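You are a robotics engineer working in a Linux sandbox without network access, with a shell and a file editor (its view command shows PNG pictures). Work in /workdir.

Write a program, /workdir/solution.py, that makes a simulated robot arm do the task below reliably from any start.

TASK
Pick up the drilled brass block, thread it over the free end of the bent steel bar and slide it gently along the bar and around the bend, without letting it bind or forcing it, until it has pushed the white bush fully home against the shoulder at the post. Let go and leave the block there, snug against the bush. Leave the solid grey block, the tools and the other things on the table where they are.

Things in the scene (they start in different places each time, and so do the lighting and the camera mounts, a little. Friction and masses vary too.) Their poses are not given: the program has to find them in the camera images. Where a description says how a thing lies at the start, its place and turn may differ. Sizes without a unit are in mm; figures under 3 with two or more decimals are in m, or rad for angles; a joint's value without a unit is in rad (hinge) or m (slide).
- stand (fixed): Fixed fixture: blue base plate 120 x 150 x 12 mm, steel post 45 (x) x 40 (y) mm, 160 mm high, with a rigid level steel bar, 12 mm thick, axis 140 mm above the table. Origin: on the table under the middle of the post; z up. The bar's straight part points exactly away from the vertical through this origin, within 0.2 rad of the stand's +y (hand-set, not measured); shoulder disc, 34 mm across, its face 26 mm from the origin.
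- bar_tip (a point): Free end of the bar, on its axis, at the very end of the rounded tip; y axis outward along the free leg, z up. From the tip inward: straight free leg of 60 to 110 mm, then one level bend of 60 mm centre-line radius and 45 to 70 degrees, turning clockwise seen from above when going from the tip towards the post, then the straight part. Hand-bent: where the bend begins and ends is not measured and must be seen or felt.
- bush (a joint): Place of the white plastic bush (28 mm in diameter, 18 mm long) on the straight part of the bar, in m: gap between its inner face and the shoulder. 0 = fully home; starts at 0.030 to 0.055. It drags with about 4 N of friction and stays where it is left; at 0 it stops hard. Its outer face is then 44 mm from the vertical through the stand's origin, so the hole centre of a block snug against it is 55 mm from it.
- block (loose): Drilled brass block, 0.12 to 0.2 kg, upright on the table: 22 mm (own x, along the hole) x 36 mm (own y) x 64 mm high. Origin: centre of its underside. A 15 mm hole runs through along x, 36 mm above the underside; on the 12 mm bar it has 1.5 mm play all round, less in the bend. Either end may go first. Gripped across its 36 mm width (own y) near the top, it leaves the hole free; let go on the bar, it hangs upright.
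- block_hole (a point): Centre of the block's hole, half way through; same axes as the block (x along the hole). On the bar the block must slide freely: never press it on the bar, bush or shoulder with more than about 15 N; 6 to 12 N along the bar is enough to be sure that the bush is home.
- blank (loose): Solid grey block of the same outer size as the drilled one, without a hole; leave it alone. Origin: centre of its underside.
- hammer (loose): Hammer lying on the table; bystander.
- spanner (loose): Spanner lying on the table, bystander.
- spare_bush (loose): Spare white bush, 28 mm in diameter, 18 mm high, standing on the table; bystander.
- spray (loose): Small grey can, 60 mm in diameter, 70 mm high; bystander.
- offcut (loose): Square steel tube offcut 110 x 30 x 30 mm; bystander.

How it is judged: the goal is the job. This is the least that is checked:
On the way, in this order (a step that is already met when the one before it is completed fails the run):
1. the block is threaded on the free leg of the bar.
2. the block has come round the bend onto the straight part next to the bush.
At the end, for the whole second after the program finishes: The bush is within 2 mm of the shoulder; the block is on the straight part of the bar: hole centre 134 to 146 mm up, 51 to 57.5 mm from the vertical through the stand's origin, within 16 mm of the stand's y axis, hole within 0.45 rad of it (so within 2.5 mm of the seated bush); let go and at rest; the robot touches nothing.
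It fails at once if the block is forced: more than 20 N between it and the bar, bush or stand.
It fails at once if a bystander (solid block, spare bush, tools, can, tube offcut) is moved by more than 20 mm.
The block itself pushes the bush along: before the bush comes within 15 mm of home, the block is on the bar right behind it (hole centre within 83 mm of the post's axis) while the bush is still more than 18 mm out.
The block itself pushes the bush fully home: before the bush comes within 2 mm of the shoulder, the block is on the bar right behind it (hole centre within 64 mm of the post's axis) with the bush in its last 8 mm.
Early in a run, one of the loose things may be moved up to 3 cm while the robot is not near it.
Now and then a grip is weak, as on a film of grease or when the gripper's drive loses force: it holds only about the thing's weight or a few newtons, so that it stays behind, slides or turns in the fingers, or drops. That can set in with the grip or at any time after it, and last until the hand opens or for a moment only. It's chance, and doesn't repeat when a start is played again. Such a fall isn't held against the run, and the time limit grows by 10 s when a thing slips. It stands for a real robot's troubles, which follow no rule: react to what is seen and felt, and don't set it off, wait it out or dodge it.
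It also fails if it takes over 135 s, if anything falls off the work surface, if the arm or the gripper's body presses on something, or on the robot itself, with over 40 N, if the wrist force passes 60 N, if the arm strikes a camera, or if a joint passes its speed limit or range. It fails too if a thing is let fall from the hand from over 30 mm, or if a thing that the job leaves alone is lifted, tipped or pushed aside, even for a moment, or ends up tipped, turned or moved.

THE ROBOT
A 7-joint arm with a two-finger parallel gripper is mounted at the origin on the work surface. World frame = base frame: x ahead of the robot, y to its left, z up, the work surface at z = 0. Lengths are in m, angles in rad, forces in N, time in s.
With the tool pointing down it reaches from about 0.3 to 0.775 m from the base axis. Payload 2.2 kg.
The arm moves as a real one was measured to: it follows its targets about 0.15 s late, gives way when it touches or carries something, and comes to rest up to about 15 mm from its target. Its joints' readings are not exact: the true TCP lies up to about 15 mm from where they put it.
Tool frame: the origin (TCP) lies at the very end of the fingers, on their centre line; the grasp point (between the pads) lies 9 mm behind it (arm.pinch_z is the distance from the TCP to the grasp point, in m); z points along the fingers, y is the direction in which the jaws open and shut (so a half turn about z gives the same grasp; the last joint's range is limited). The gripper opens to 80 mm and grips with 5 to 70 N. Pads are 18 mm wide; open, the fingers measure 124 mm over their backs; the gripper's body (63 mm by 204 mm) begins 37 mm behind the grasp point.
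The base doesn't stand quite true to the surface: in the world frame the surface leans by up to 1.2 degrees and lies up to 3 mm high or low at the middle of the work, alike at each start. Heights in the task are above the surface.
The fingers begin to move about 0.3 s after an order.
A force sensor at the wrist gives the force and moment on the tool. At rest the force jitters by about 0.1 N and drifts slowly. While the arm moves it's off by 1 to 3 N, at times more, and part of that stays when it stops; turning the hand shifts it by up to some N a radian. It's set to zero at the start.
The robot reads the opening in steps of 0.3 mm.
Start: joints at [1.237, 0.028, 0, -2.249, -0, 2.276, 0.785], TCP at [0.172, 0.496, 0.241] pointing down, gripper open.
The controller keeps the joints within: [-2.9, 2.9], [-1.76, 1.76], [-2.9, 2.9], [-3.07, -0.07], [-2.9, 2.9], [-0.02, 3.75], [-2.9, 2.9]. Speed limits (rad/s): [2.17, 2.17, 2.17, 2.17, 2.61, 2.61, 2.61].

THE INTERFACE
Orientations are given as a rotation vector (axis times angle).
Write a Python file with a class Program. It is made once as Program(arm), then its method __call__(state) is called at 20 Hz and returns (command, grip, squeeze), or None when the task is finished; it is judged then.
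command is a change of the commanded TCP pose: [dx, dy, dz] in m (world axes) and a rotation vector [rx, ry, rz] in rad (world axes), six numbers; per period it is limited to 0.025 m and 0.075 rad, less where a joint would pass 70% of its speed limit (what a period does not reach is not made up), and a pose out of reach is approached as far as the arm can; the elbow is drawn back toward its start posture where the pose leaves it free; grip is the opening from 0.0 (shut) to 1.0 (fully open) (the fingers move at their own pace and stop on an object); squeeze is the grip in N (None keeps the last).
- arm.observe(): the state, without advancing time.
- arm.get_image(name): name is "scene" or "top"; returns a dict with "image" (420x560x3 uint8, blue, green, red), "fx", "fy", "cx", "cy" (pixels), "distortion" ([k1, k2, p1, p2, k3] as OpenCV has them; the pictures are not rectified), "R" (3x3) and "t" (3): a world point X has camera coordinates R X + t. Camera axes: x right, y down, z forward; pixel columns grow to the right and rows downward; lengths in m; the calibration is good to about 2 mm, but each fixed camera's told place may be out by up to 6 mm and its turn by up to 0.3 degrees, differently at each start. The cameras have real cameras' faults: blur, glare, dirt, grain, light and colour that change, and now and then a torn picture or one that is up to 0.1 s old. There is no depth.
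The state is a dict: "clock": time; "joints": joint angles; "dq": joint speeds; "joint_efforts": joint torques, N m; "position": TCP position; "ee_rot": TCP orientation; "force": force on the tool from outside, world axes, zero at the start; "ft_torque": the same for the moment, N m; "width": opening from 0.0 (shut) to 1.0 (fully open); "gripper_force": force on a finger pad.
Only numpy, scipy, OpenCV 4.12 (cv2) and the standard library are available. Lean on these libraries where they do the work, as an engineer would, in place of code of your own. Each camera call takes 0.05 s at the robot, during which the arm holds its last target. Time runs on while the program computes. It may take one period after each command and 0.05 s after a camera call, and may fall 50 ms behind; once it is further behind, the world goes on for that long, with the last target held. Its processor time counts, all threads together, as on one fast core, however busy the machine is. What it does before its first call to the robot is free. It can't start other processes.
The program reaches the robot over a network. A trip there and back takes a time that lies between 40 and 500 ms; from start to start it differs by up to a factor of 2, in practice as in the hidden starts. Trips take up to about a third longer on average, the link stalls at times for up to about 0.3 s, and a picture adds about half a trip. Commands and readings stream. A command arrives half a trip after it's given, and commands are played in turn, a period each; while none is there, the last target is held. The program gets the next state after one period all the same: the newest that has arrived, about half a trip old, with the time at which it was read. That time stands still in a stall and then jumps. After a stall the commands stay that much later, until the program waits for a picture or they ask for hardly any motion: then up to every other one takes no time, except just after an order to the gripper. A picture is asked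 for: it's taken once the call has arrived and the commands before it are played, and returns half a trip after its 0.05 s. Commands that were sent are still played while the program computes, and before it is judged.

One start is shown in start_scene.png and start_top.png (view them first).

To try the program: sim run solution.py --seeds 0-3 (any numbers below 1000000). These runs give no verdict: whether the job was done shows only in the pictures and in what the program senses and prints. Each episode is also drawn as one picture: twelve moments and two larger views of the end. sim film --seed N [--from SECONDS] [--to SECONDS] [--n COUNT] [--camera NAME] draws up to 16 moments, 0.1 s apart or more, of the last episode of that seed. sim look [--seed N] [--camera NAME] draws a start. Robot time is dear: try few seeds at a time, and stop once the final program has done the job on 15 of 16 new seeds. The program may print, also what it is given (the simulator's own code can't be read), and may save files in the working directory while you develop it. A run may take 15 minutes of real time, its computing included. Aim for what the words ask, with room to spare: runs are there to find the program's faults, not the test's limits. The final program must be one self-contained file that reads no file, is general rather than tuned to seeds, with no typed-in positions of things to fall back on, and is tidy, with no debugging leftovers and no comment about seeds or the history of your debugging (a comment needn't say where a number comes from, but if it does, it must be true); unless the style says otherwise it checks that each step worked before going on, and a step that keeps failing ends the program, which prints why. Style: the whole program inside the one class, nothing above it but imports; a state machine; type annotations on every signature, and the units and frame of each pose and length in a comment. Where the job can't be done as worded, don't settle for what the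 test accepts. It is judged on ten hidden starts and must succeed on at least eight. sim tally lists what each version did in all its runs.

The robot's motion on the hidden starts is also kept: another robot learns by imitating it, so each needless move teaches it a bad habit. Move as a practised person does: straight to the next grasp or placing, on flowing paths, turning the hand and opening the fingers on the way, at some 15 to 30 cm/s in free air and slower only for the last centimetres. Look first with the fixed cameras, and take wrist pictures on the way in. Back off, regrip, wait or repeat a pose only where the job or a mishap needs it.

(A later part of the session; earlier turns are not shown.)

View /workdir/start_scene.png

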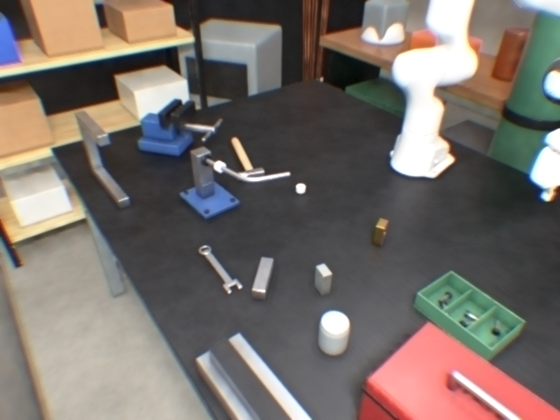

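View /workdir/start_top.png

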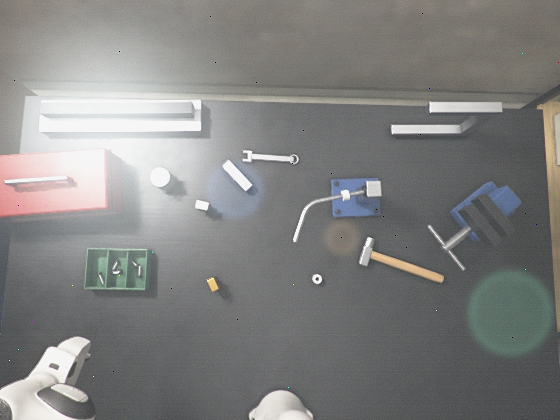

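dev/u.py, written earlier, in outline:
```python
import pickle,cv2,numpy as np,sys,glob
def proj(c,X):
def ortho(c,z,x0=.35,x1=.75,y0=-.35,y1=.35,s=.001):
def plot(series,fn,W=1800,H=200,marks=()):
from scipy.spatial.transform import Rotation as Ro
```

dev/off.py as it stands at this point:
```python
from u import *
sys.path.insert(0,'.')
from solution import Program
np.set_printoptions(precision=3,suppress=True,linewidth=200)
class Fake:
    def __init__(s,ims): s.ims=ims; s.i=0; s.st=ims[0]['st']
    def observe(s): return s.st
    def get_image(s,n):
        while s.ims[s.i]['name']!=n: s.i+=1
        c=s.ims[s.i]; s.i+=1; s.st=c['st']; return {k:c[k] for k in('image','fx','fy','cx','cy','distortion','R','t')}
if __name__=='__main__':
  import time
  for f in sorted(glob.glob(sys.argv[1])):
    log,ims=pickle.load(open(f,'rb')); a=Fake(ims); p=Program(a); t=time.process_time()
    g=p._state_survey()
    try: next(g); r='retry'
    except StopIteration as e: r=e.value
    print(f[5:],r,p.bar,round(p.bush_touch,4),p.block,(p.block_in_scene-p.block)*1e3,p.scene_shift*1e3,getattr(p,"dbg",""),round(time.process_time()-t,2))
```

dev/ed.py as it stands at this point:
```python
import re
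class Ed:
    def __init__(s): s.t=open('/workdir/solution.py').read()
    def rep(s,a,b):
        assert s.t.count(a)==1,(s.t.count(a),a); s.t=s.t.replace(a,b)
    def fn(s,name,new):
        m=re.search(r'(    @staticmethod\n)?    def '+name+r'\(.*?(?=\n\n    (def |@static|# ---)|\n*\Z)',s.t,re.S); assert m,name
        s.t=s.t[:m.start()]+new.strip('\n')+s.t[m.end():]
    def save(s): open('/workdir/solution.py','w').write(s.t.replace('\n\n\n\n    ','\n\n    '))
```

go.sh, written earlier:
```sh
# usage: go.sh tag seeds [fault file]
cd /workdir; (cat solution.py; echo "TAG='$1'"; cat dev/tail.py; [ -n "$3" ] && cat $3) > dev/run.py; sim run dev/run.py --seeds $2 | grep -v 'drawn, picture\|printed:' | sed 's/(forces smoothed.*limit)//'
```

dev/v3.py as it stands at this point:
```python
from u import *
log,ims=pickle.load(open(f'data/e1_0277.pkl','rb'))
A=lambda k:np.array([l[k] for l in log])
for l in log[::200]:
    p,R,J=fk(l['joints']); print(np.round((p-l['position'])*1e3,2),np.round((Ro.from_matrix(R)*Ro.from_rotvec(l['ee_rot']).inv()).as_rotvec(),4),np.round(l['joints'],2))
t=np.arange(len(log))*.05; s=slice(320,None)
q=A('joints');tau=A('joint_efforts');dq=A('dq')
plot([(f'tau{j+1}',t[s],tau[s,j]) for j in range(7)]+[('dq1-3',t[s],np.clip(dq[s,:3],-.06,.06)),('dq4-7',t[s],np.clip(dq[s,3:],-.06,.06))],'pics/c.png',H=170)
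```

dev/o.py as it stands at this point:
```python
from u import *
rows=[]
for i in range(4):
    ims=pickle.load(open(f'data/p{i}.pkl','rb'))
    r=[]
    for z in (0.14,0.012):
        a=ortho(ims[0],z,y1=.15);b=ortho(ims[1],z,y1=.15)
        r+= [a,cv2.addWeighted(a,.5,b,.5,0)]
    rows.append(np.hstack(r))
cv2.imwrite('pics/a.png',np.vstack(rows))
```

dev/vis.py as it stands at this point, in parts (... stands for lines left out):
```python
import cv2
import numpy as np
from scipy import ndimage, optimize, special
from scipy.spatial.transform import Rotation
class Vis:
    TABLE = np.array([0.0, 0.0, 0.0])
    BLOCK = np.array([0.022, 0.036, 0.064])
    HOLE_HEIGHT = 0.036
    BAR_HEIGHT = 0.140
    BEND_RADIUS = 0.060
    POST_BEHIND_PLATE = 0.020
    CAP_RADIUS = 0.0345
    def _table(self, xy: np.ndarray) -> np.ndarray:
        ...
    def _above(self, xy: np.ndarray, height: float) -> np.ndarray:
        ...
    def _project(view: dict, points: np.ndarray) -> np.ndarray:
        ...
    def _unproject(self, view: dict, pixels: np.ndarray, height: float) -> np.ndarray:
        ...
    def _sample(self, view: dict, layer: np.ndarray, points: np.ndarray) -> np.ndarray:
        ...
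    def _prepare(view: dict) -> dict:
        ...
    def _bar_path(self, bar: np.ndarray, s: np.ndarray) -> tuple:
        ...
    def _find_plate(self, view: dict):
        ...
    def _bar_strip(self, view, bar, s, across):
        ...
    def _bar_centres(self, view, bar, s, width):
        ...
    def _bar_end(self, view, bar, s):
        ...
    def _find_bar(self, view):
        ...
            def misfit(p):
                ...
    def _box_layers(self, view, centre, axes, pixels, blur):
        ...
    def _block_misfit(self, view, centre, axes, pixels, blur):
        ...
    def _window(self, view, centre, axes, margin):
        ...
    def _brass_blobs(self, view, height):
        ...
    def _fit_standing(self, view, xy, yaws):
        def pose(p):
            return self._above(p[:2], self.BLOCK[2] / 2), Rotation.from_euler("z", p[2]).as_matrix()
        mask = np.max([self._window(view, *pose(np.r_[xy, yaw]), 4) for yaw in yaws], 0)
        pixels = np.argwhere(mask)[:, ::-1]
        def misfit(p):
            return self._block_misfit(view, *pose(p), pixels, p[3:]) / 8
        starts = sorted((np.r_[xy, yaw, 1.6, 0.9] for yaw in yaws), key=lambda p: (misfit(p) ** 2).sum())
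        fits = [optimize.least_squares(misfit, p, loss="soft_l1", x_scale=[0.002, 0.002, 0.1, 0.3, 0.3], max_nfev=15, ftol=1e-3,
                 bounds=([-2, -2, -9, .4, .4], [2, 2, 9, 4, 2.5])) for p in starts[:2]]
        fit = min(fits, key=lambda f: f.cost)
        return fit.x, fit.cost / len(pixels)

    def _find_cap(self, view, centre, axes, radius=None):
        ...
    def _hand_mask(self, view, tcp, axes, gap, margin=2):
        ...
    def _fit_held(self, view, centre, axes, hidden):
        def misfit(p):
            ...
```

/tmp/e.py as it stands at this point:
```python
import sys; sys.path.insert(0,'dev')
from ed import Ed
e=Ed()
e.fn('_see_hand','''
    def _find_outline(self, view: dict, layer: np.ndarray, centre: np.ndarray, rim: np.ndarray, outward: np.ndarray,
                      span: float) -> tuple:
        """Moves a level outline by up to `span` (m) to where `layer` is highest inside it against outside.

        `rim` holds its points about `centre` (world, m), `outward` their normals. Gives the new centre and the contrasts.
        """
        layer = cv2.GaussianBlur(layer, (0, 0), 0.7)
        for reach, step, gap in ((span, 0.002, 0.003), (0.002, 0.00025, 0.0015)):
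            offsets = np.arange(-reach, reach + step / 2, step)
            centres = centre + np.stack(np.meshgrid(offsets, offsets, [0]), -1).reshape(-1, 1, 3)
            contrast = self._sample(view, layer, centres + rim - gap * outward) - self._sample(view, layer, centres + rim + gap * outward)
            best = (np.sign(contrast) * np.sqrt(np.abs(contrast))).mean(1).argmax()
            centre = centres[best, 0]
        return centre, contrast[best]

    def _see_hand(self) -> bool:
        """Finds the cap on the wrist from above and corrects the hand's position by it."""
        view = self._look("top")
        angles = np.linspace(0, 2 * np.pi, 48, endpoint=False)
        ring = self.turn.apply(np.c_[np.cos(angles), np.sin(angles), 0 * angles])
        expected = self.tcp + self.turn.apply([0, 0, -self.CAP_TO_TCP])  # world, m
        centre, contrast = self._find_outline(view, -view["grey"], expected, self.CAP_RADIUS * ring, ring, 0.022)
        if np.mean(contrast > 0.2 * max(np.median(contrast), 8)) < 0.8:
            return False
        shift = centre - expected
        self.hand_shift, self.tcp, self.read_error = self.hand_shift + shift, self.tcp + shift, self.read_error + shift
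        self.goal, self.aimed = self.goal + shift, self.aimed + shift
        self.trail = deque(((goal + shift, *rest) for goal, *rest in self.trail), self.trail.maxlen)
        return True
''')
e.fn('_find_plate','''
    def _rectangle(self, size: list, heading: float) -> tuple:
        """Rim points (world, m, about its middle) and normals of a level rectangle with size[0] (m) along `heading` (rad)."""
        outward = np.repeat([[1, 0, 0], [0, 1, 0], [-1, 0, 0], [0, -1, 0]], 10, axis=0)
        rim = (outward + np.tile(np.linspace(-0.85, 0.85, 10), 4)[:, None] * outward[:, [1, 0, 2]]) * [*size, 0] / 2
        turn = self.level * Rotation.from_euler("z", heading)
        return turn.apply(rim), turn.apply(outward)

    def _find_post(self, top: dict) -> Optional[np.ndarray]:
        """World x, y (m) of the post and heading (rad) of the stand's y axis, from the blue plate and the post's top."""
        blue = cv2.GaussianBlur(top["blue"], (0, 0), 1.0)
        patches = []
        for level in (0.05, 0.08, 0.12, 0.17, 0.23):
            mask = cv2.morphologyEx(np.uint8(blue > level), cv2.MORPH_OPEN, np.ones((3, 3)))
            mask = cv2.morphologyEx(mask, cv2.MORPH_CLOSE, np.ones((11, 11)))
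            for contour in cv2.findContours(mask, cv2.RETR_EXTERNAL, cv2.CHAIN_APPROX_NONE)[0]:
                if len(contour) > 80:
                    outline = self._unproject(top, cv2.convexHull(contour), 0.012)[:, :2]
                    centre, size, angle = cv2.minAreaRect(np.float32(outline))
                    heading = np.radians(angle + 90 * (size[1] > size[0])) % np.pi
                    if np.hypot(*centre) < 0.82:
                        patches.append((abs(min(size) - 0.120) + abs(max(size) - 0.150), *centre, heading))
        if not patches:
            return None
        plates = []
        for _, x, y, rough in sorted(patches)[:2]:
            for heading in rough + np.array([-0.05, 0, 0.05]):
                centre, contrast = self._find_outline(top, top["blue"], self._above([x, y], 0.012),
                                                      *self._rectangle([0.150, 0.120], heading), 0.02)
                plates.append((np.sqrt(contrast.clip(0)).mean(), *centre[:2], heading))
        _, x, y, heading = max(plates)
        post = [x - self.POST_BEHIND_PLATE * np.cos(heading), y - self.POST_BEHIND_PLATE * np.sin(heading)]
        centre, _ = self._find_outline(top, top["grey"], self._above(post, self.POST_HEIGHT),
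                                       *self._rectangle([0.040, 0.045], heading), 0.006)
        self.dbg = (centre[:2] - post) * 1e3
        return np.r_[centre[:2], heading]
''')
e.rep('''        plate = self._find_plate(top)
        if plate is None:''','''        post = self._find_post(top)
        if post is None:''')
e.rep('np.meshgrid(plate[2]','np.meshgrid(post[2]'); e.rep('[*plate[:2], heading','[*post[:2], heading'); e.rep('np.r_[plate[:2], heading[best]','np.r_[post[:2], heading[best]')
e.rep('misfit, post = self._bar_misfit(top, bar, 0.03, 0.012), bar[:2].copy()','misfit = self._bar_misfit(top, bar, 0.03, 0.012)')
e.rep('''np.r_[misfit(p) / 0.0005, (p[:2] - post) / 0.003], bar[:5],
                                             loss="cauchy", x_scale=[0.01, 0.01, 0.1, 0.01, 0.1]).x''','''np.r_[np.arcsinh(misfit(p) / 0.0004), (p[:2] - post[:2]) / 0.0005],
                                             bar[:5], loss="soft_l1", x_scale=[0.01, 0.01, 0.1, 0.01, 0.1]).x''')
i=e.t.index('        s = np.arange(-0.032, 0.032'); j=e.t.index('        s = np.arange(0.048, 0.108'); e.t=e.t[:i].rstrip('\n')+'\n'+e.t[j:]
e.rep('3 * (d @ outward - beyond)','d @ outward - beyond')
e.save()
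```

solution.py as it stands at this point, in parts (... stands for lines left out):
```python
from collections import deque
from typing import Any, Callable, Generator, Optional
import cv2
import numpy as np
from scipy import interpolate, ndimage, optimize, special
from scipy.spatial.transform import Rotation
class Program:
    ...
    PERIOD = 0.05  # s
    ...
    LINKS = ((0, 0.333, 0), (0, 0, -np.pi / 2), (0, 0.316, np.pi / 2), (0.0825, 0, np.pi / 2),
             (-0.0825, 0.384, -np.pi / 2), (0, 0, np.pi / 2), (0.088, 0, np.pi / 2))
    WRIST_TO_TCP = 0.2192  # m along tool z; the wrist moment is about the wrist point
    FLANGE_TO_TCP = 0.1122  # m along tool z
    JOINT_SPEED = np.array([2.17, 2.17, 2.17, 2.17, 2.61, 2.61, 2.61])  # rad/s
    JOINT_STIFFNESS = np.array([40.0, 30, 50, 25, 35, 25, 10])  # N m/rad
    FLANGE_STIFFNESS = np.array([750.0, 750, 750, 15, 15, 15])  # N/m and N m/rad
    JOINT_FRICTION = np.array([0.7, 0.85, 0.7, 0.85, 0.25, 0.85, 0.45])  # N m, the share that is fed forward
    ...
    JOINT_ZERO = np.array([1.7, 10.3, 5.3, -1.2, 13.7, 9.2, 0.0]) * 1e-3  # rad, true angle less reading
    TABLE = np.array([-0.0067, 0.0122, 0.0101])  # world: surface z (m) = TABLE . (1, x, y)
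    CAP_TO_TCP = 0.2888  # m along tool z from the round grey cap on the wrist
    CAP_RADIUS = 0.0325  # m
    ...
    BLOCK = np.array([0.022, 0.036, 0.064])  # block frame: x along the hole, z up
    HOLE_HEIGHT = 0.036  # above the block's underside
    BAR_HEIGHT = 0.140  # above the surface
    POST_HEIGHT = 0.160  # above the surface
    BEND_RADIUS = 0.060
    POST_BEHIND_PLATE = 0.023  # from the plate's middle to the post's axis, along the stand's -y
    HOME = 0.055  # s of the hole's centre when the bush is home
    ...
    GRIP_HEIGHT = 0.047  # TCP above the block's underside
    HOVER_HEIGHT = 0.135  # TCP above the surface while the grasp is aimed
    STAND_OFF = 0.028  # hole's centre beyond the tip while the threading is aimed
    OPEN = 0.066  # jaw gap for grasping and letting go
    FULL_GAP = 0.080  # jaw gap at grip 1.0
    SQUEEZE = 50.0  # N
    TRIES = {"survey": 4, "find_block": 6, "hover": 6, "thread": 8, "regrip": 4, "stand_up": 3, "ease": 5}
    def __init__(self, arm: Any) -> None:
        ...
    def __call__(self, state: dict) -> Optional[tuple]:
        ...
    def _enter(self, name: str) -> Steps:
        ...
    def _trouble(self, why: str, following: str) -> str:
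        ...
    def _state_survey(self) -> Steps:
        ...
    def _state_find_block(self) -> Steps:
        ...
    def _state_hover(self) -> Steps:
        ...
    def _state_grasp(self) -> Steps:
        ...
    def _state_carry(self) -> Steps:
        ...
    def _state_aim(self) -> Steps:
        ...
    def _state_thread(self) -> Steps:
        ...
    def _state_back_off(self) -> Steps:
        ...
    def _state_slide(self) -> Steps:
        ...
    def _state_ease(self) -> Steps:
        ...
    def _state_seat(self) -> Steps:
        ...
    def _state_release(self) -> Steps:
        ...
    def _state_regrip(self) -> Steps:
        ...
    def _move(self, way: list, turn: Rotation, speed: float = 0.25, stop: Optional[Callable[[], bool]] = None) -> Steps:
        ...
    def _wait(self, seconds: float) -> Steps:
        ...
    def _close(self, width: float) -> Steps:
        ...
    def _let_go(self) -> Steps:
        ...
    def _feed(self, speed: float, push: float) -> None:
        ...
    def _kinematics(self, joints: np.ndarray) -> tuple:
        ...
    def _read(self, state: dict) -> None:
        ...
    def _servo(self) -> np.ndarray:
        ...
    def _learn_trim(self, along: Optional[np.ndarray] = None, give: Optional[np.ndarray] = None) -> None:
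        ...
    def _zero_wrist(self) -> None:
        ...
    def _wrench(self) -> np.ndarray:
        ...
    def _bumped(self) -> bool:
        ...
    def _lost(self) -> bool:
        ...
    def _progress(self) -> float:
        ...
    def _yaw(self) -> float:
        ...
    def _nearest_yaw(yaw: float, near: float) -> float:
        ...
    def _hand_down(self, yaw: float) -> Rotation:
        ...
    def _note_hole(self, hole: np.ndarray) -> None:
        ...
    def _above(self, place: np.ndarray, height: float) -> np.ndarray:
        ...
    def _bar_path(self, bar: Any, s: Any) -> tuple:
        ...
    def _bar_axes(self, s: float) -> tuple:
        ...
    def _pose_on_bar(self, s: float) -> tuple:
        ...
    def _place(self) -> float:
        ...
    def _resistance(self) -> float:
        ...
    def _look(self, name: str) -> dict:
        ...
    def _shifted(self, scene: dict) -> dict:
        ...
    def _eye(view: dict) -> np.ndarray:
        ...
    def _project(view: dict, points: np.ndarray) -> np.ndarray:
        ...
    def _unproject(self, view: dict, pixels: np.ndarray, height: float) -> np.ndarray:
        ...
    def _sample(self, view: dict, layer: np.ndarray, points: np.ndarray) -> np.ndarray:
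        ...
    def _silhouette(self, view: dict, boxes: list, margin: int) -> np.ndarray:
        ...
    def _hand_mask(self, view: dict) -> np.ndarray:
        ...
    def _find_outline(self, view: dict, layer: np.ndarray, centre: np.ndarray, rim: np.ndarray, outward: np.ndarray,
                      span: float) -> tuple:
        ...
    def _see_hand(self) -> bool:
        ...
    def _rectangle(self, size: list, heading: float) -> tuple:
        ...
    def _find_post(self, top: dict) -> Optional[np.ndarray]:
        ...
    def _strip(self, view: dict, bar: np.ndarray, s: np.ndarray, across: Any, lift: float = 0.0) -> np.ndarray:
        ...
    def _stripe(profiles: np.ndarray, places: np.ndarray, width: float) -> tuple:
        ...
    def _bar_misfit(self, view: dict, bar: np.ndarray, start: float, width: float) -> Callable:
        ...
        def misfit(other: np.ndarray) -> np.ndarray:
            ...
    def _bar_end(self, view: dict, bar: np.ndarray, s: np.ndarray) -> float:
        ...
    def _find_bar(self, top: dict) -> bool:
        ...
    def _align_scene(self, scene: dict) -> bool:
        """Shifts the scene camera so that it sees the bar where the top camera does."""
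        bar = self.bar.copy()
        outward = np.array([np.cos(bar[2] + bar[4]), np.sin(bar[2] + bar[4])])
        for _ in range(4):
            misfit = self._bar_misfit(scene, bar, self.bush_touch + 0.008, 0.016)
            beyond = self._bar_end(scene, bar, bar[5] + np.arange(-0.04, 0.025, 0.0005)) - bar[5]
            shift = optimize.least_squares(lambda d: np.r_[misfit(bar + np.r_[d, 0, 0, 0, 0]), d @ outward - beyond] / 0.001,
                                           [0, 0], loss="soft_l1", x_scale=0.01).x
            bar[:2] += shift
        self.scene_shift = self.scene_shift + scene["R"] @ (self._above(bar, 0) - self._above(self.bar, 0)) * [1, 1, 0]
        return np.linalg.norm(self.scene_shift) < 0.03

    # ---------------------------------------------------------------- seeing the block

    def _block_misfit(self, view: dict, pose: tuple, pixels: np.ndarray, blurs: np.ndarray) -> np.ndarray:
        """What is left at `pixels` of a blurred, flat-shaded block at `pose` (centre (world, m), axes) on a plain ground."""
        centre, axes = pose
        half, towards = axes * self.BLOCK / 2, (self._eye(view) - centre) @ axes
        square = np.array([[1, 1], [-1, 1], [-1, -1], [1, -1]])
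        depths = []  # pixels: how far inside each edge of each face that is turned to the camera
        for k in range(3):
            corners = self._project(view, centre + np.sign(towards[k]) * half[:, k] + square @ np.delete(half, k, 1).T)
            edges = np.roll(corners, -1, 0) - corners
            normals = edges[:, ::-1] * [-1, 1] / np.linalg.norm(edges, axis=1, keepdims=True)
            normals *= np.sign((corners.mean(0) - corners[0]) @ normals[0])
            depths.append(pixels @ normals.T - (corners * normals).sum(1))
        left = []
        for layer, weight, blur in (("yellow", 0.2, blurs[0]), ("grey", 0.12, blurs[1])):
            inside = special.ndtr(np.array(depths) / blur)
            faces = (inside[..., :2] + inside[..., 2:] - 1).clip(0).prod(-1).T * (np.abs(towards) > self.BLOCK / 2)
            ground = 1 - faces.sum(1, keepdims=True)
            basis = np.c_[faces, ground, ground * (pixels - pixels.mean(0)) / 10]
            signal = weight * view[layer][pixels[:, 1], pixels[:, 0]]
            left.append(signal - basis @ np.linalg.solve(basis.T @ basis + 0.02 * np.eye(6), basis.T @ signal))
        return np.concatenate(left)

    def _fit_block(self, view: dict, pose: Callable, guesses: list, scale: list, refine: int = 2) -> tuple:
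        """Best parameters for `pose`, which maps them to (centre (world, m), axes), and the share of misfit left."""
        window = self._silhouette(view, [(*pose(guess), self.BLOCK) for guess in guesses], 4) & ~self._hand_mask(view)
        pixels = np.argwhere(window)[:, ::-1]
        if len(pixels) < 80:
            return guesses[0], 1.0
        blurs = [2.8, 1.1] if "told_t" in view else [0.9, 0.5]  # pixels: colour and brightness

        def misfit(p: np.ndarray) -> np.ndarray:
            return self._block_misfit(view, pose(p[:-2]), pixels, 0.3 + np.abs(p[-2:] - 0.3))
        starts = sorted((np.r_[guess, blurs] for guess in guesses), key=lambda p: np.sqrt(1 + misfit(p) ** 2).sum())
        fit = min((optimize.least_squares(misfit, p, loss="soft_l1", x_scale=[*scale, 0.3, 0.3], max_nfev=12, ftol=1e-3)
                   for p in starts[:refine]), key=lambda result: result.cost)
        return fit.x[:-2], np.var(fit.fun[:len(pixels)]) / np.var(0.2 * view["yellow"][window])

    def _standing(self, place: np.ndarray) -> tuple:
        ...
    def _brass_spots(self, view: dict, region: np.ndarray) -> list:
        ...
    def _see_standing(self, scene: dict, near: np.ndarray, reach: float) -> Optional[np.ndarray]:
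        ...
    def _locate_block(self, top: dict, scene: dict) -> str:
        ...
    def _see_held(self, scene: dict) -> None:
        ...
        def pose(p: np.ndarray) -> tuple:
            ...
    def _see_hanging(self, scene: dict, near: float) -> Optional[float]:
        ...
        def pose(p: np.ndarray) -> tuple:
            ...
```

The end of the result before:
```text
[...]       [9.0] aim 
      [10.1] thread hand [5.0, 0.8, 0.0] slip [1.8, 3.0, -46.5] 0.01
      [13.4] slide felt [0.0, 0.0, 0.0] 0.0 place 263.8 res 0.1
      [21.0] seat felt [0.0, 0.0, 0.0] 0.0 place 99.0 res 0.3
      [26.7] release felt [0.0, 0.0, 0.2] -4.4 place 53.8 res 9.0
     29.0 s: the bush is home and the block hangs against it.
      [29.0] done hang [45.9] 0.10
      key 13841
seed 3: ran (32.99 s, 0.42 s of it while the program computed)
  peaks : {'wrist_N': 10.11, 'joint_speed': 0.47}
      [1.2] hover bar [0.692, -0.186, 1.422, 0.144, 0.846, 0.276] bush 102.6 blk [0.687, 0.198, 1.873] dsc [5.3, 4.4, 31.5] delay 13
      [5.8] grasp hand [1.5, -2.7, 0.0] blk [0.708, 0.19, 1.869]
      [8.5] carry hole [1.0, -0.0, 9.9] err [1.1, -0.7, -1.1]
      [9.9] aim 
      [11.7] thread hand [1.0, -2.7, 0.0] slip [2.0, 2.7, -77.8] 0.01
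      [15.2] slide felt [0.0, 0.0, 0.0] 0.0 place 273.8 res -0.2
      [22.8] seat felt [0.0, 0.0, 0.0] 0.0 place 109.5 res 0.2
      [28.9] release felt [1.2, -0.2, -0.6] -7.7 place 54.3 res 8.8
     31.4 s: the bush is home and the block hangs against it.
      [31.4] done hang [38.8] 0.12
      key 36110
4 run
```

```bash
cd /workdir; cat > dev/pl.py <<'E'
from u import *
log,ims=pickle.load(open(glob.glob(f'data/r*{sys.argv[1]}.pkl')[0],'rb'))
if len(sys.argv)>2: log=[l for l in log if float(sys.argv[2])<=l['clock']<=float(sys.argv[3])]
A=lambda k:np.array([l[k] for l in log]); t=A('clock')
marks=[(l['clock'],l['state']) for l,m in zip(log[1:],log) if l['state']!=m['state']]
g=A('goal');p=A('tcp'); k=[max(0,i-25)+np.linalg.norm(g[max(0,i-25):i+1]-p[i],axis=1).argmin() for i in range(len(log))]
er=np.degrees((Ro.from_rotvec(A('turn'))*Ro.from_rotvec(A('gturn')[k]).inv()).as_rotvec())
v=[np.linalg.norm(fk(l['joints'])[2][:3]@l['dq']) for l in log]
plot([('cross err',t,np.clip((p-g[k])*1e3,-6,6)),('rot err',t,np.clip(er,-4,4)),('trim',t,A('trim')[:,:3]*1e3),('F',t,A('force')-A('tare')[:,:3]),('Mz',t,(A('ft_torque')-A('tare')[:,3:])[:,2]),('log speed',t,np.log10(np.array(v)*1e3+1)),('s,place',t,np.c_[A('s'),A('place')]*1e3),('w,pad',t,np.c_[A('width')*80,A('gripper_force')])],'pics/c.png',H=170,marks=marks)
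E
python3 dev/pl.py 50784; ls -t pics | head -5
cat > dev/vi.py <<'E'
from off import *
rows=[]
for f in sum([sorted(glob.glob(a)) for a in sys.argv[1:]],[]):
    log,ims=pickle.load(open(f,'rb')); r=[]
    for c in [c for c in ims if c['name']=='scene'][1:]:
        a=Fake([c]); p=Program(a)
        for k,v in c['snap'].items(): setattr(p,k,v)
        p._read(c['st']); sc=p._look('scene')
        if c['state']=='hover': ctr,R=p._standing(p.block_in_scene)
        elif c['state']=='aim': R=p.turn.as_matrix(); ctr=p.tcp+R@(p.hole+[0,0,.004])
        else: ctr,h=p._bar_path(p.bar,.055); ctr=ctr-[0,0,.0055]; R=Ro.from_euler('z',h).as_matrix()
        u=proj(sc,ctr); S=5
        g=np.clip(255*(c['image']/255.)**.6,0,255).astype(np.uint8)
        im=cv2.warpAffine(g,np.array([[S,0,150-S*u[0]],[0,S,150-S*u[1]]]),(300,300),flags=cv2.INTER_CUBIC)
        for q in proj(sc,ctr+(np.array(np.meshgrid(*[[-.5,.5]]*3)).reshape(3,-1).T*p.BLOCK)@R.T): cv2.circle(im,tuple(np.int32(np.round((q-u)*S+150))),2,(255,0,255),-1)
        cv2.putText(im,f[6:-4]+c['state'],(2,14),0,.5,(0,255,0)); r.append(im)
    rows+=r
while len(rows)%6: rows.append(rows[0]*0)
cv2.imwrite('pics/a.png',np.vstack([np.hstack(rows[i:i+6]) for i in range(0,len(rows),6)]))
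E
python3 dev/vi.py 'data/ra_*'; cp $(ls -t pics/film*_1.png | head -1) pics/f.png
```

View /workdir/pics/c.png

View /workdir/pics/a.png

View /workdir/pics/f.png

```text
c.png
film_16_3.png
film_16_2.png
film_16_1.png
film_16_0.png
```

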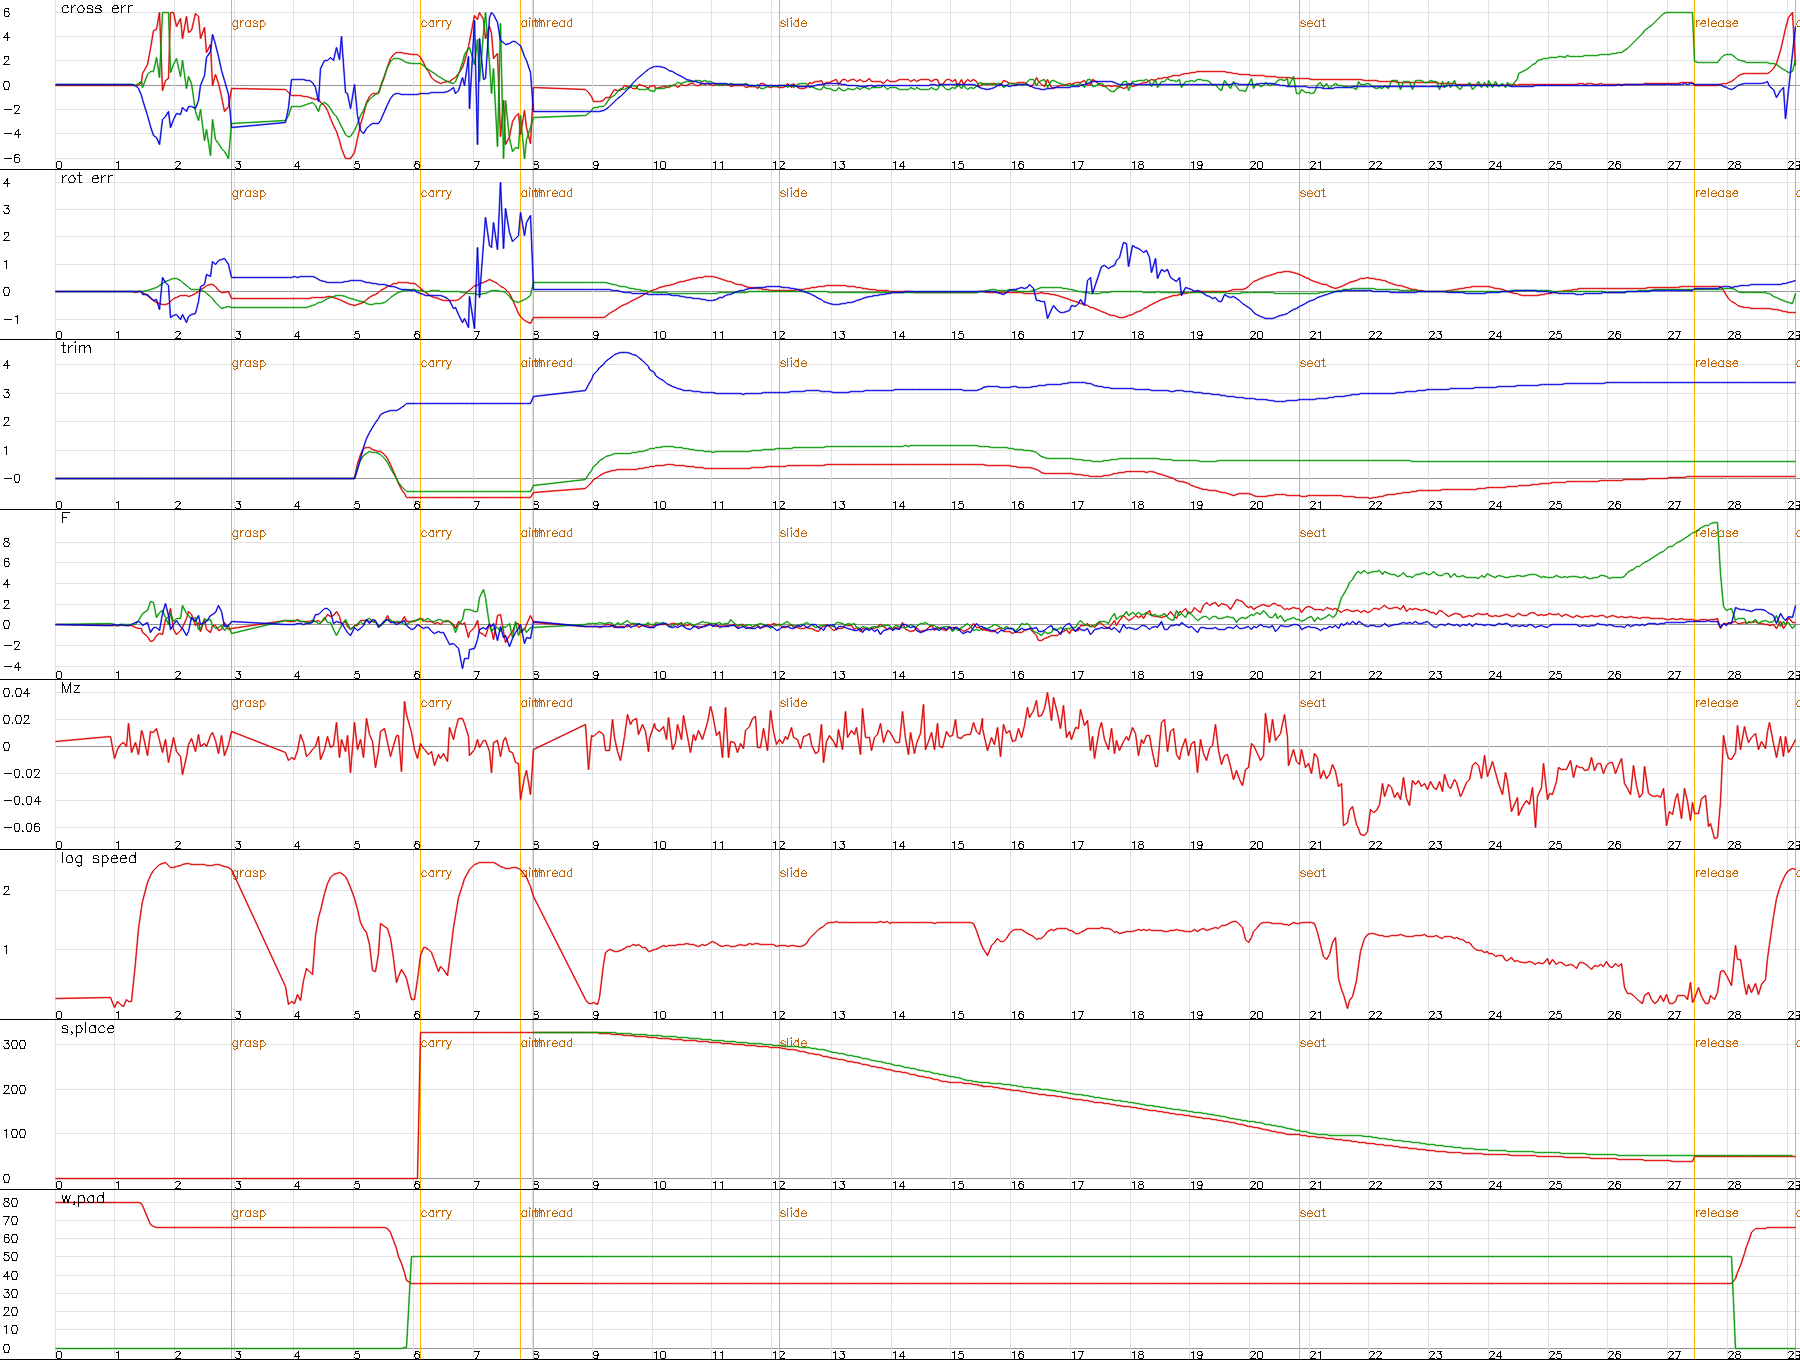

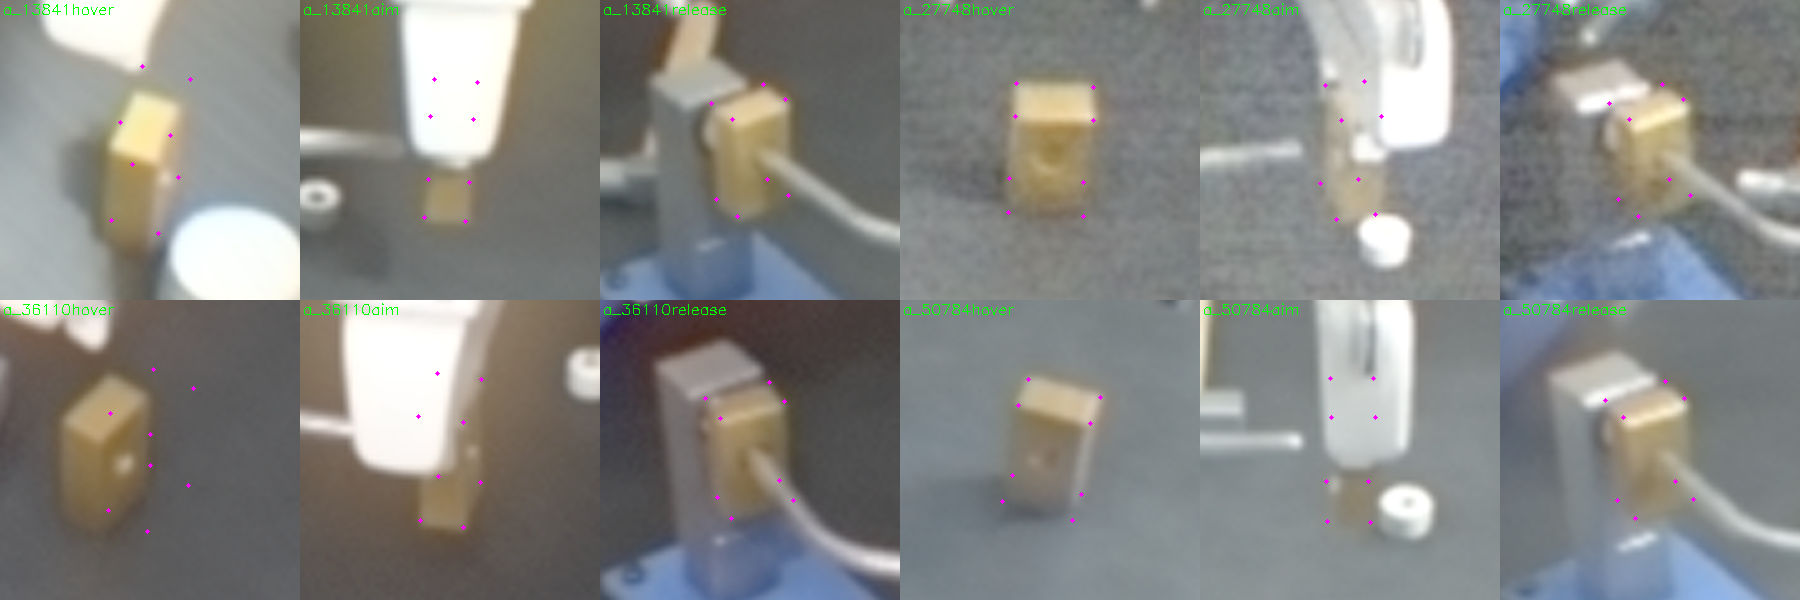

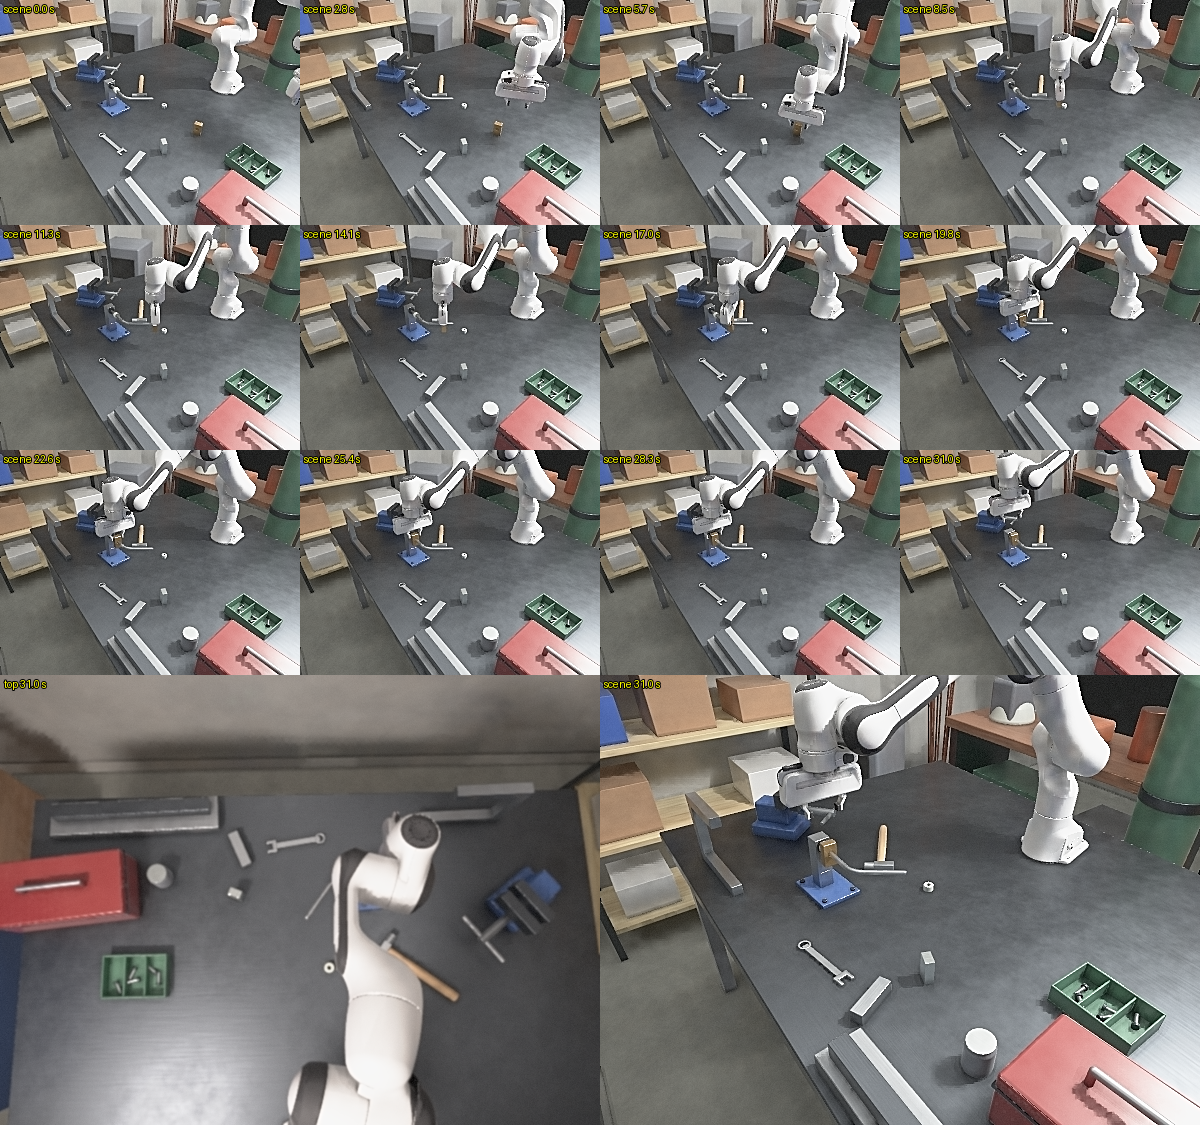

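```bash
cd /workdir; cat > /tmp/e.py <<'E'
import sys; sys.path.insert(0,'dev')
from ed import Ed
e=Ed()
e.rep('''        self.scene_shift = self.scene_shift + scene["R"] @ (self._above(bar, 0) - self._above(self.bar, 0)) * [1, 1, 0]''',
'''        lit_side = 0.0025  # m: lit from above, the bar looks this much higher than it is
        self.scene_shift = self.scene_shift + scene["R"] @ (self._above(bar, 0) - self._above(self.bar, lit_side)) * [1, 1, 0]''')
e.rep('pixels: np.ndarray, blurs: np.ndarray) ->','pixels: np.ndarray, blurs: np.ndarray, shading: float) ->')
e.rep('("grey", 0.12, blurs[1])','("grey", shading, blurs[1])')
e.rep('scale: list, refine: int = 2)','scale: list, shading: float = 0.12)')
e.rep('0.3 + np.abs(p[-2:] - 0.3))','0.3 + np.abs(p[-2:] - 0.3), shading)')
e.rep('starts[:refine]','starts[:2]')
e.save()
E
python3 /tmp/e.py; cat > dev/t3.py <<'E'
from off import *
for f in sum([sorted(glob.glob(a)) for a in sys.argv[1:]],[]):
    log,ims=pickle.load(open(f,'rb')); a=Fake(ims); p=Program(a)
    try: next(p._state_survey())
    except StopIteration: pass
    for c in [c for c in ims if c['name']=='scene' and c['state'] in('aim','release')]:
        for k in('hand_shift','hole'): setattr(p,k,c['snap'][k])
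        p.arm=Fake([c]); sc=p._look('scene'); o=[]
        for sh in(0,.02,.05,.12):
            if c['state']=='aim':
                def pose(q):
                    turn=p.turn*Ro.from_euler('y',q[2]); hole=p.tcp+p.turn.apply(p.hole+[q[0],0,q[1]])
                    return hole+turn.apply([0,0,.004]),turn.as_matrix()
                r=p._fit_block(sc,pose,[np.array([x,z,0.]) for x in(-.004,0,.004) for z in(0,.005,.01)],[.002,.002,.1],sh)
            else:
                def pose(q):
                    point,h=p._bar_path(p.bar,q[0]); return point+(q[1]-.0055)*p.up,(p.level*Ro.from_euler('z',h)).as_matrix()
                r=p._fit_block(sc,pose,[np.array([s,0]) for s in np.arange(.051,.1,.004)],[.002,.002],sh)
            o.append('%s %.2f'%(np.round(r[0]*1e3).astype(int),r[1]))
        print(f[6:-4],c['state'],' | '.join(o))
E
python3 dev/t3.py 'data/ra_*' | sort -k2,2; sh dev/go.sh b 4-11
```

```text
a_13841 aim [  1   1 -41] 0.01 | [  1   1 -40] 0.01 | [  1   1 -37] 0.01 | [  1   0 -28] 0.01
a_27748 aim [   3    2 -219] 0.05 | [   3    2 -215] 0.05 | [   3    2 -220] 0.05 | [   3    2 -226] 0.05
a_36110 aim [   3    1 -120] 0.01 | [   3    1 -117] 0.01 | [   3    0 -106] 0.01 | [  2   0 -75] 0.01
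a_50784 aim [-23  12 706] 0.05 | [ -9   1 185] 0.07 | [ -7   2 124] 0.08 | [-5  9 43] 0.12
a_13841 release [40 -5] 0.09 | [40 -5] 0.09 | [40 -5] 0.09 | [39 -5] 0.09
a_27748 release [ 28 -14] 0.14 | [ 34 -10] 0.14 | [33 -9] 0.14 | [32 -8] 0.14
a_36110 release [ 29 -18] 0.08 | [ 30 -17] 0.08 | [ 30 -16] 0.08 | [ 29 -13] 0.09
a_50784 release [45 -9] 0.14 | [45 -9] 0.14 | [43 -8] 0.14 | [38 -6] 0.16
seed 4: ran (31.47 s, 0.49 s of it while the program computed)
  peaks : {'wrist_N': 9.6, 'joint_speed': 0.55}
      [0.7] hover bar [0.646, -0.288, 1.57, 0.142, 0.865, 0.291] bush 104.9 blk [0.468, 0.263, 1.031] dsc [-4.3, 5.6, -22.6] delay 9
      [4.0] grasp hand [-3.0, -1.5, 0.0] blk [0.468, 0.263, 1.031]
      [6.4] carry hole [-2.9, -0.0, 10.0] err [1.8, 2.2, -1.0]
      [8.4] aim 
      [9.6] thread hand [-4.2, -0.2, 0.0] slip [6.8, 7.8, 82.3] 0.06
      [13.0] slide felt [0.0, 0.0, -0.0] 0.0 place 288.8 res 0.4
      [21.0] seat felt [3.1, 0.6, -0.4] 0.0 place 112.8 res 1.0
      [27.8] release felt [3.4, 0.6, -0.3] -7.1 place 50.0 res 9.1
     29.9 s: the bush is home and the block hangs against it.
      [29.9] done hang [38.9] 0.16
      key 36467
seed 5: ran (59.27 s, 0.51 s of it while the program computed)
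  peaks : {'wrist_N': 11.22, 'joint_speed': 0.49}
      [1.1] hover bar [0.669, -0.121, 1.388, 0.143, 0.783, 0.268] bush 85.4 blk [0.454, 0.229, 1.074] dsc [-0.4, 1.9, -153.4] delay 12
      [4.9] grasp hand [0.0, 0.0, 0.0] blk [0.454, 0.229, 1.074]
      [7.5] carry hole [-4.1, -0.0, 11.3] err [2.6, 3.0, 0.3]
      [9.2] aim 
      [10.7] thread hand [-0.5, -1.7, 0.0] slip [2.7, -1.8, 102.7] 0.04
      [14.2] slide felt [0.0, 0.0, 0.0] 0.0 place 265.8 res 0.0
      [22.1] seat felt [1.0, -0.1, -0.3] 0.0 place 93.0 res 0.3
      [27.8] release felt [1.8, -0.3, -0.4] -18.0 place 51.3 res 8.8
     30.3 s, release: the block hangs short of home
      [31.0] regrip 
      [33.8] seat felt [1.8, -0.3, -0.4] -18.0 place 63.8 res -0.1
     36.6 s, seat: the block stops short of home
      [36.6] ease 
      [37.8] seat felt [1.7, -0.3, 1.9] -21.9 place 66.3 res -0.1
     40.7 s, seat: the block stops short of home
      [40.7] ease 
      [42.0] seat felt [0.9, -0.1, 2.0] -30.0 place 66.0 res 0.3
     44.8 s, seat: the block stops short of home
      [44.8] ease 
      [46.1] seat felt [1.5, -0.2, 1.2] -30.0 place 65.8 res 0.0
     48.9 s, seat: the block stops short of home
      [48.9] ease 
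      [50.2] seat felt [1.6, -0.2, 1.6] -31.3 place 65.0 res -0.2
     53.1 s, seat: the block stops short of home
      [53.1] ease 
      [54.4] seat felt [1.2, -0.2, 2.0] -32.4 place 66.0 res -0.0
     57.4 s, seat: the block stops short of home
    Giving up: 'ease' was tried 5 times.
      [57.4] done hang [63.6] 0.12
      key 35369
seed 6: ran (33.32 s, 0.51 s of it while the program computed)
  peaks : {'wrist_N': 9.73, 'joint_speed': 0.46}
      [0.7] hover bar [0.605, -0.156, 1.755, 0.148, 0.934, 0.294] bush 101.2 blk [0.548, 0.228, 1.238] dsc [1.8, 4.1, 36.5] delay 8
      [4.3] grasp hand [-2.8, -1.2, 0.0] blk [0.548, 0.228, 1.238]
      [6.5] carry hole [-1.5, -0.0, 9.4] err [1.1, 1.0, -1.6]
      [8.6] aim 
      [9.6] thread hand [-3.3, -1.0, 0.0] slip [-6.4, 0.8, 298.9] 0.09
      [13.3] slide felt [0.0, 0.0, -0.0] 0.0 place 291.8 res 0.3
      [22.8] seat felt [0.1, 0.1, -0.0] 0.0 place 107.8 res 1.0
      [29.6] release felt [0.5, 0.2, -0.1] -11.9 place 52.3 res 9.1
     31.8 s: the bush is home and the block hangs against it.
      [31.8] done hang [58.2] 0.16
      key 13331
seed 7: ran (34.7 s, 0.53 s of it while the program computed)
  peaks : {'wrist_N': 9.98, 'joint_speed': 0.48}
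      [0.9] hover bar [0.677, -0.105, 1.467, 0.157, 1.15, 0.283] bush 104.4 blk [0.389, 0.226, 2.09] dsc [1.5, 5.4, 6.8] delay 10
      [4.2] grasp hand [-3.5, -2.7, 0.0] blk [0.389, 0.226, 2.09]
      [6.7] carry hole [-1.8, -0.0, 11.2] err [1.5, 2.8, 0.2]
      [8.5] aim 
      [9.8] thread hand [-3.7, -2.0, 0.0] slip [2.2, 5.8, 31.4] 0.01
      [13.5] slide felt [-0.4, -0.7, 1.1] 0.0 place 280.5 res 0.8
      [22.8] seat felt [-2.4, -2.2, 4.0] 0.0 place 112.3 res 0.1
      [30.8] release felt [-2.8, -2.1, 4.2] -17.9 place 52.8 res 9.2
     33.1 s: the bush is home and the block hangs against it.
      [33.1] done hang [55.1] 0.14
      key 30419
seed 8: ran (38.25 s, 0.57 s of it while the program computed)
  peaks : {'wrist_N': 11.12, 'joint_speed': 0.4}
      [1.2] hover bar [0.569, -0.215, 1.752, 0.141, 0.952, 0.277] bush 86.4 blk [0.528, 0.364, 0.024] dsc [5.4, 5.4, 65.7] delay 13
      [5.1] grasp hand [1.5, -2.8, 0.0] blk [0.543, 0.366, -0.002]
      [7.7] carry hole [-2.1, 0.0, 10.1] err [1.9, 0.5, -1.0]
      8.7 s, carry: the block stayed behind
      [8.7] hover bar [0.569, -0.215, 1.752, 0.141, 0.952, 0.277] bush 86.4 blk [0.543, 0.366, -0.002] dsc [5.4, 5.4, 65.7] delay 13
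      [11.0] grasp hand [1.5, -2.8, 0.0] blk [0.543, 0.366, -0.002]
      [13.8] carry hole [-2.0, 0.0, 12.6] err [1.9, 1.7, 1.5]
      [16.2] aim 
      [17.8] thread hand [-0.5, -2.8, 0.0] slip [0.4, 1.1, 7.3] 0.1
      [21.0] slide felt [0.0, 0.0, 0.0] 0.0 place 275.3 res 0.3
      [29.3] seat felt [0.9, 0.2, -0.3] 0.0 place 94.0 res 0.3
      [34.0] release felt [0.8, 0.2, -0.1] 0.0 place 54.0 res 9.1
     36.6 s: the bush is home and the block hangs against it.
      [36.6] done hang [39.3] 0.17
      key 00115
seed 9: ran (34.13 s, 0.57 s of it while the program computed)
  peaks : {'wrist_N': 9.4, 'joint_speed': 0.43}
      [0.7] hover bar [0.616, -0.198, 1.694, 0.158, 1.177, 0.33] bush 85.2 blk [0.565, 0.218, 1.755] dsc [-2.8, -2.7, 7.0] delay 8
      [4.3] grasp hand [7.2, 1.8, 0.0] blk [0.583, 0.226, 1.776]
      [6.5] carry hole [-0.6, -0.0, 10.1] err [0.9, 0.7, -0.9]
      [8.4] aim 
      [9.4] thread hand [6.5, 2.0, 0.0] slip [-3.2, -1.1, 30.4] 0.03
      [12.9] slide felt [0.0, 0.0, 0.0] 0.0 place 328.3 res -0.1
      [23.9] seat felt [1.1, -0.0, -0.2] 0.0 place 92.3 res 0.2
      [30.5] release felt [1.1, -0.0, -0.2] 2.6 place 55.8 res 8.6
     32.6 s: the bush is home and the block hangs against it.
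      [32.6] done hang [42.6] 0.13
      key 47545
seed 10: ran (35.61 s, 0.55 s of it while the program computed)
  peaks : {'wrist_N': 9.78, 'joint_speed': 0.34}
      [0.7] hover bar [0.669, -0.211, 1.529, 0.134, 1.164, 0.296] bush 96.1 blk [0.602, 0.188, 2.878] dsc [-1.3, 4.1, -18.8] delay 9
      [4.5] grasp hand [0.2, -2.5, 0.0] blk [0.602, 0.188, 2.878]
      [6.9] carry hole [-2.0, 0.0, 11.6] err [1.9, 0.3, 0.6]
      7.8 s, carry: the block stayed behind
      [7.8] hover bar [0.669, -0.211, 1.529, 0.134, 1.164, 0.296] bush 96.1 blk [0.602, 0.188, 2.878] dsc [-1.3, 4.1, -18.8] delay 9
      [9.5] grasp hand [0.5, -2.5, 0.0] blk [0.602, 0.188, 2.878]
      [11.8] carry hole [-2.2, 0.0, 11.7] err [2.4, 0.7, 0.7]
      [13.4] aim 
      [14.6] thread hand [-0.3, -2.5, 0.0] slip [-0.2, 2.2, -118.6] 0.01
      [17.8] slide felt [0.0, 0.0, 0.0] 0.0 place 294.0 res 0.3
      [26.4] seat felt [1.3, -1.5, 0.1] 0.0 place 101.8 res 0.6
      [31.9] release felt [2.5, -1.5, 0.1] 0.0 place 55.0 res 9.1
     34.1 s: the bush is home and the block hangs against it.
      [34.1] done hang [44.7] 0.13
      key 04850
seed 11: ran (32.49 s, 0.64 s of it while the program computed)
  peaks : {'wrist_N': 10.05, 'joint_speed': 0.37}
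      0.8 s, survey: the block is not seen
      [0.8] find_block 
      [3.4] hover bar [0.535, -0.284, 1.386, 0.158, 0.834, 0.27] bush 108.1 blk [0.542, 0.341, 1.742] dsc [2.1, 2.5, 14.9] delay 10
      [6.3] grasp hand [-6.5, -1.3, 0.0] blk [0.534, 0.367, 1.779]
      [8.7] carry hole [-0.6, -0.0, 9.4] err [1.1, 0.8, -1.6]
      [11.2] aim 
      [12.4] thread hand [-4.7, -1.0, 0.0] slip [2.4, -1.3, -0.4] 0.06
      [15.6] slide felt [0.2, 0.2, -0.1] 0.0 place 268.3 res 0.8
      [22.6] seat felt [3.1, 0.7, -0.6] 0.0 place 116.0 res 0.9
      [28.7] release felt [3.1, 0.7, -0.1] 5.5 place 53.5 res 9.0
     30.9 s: the bush is home and the block hangs against it.
      [30.9] done hang [35.6] 0.17
      key 50126
8 run
```

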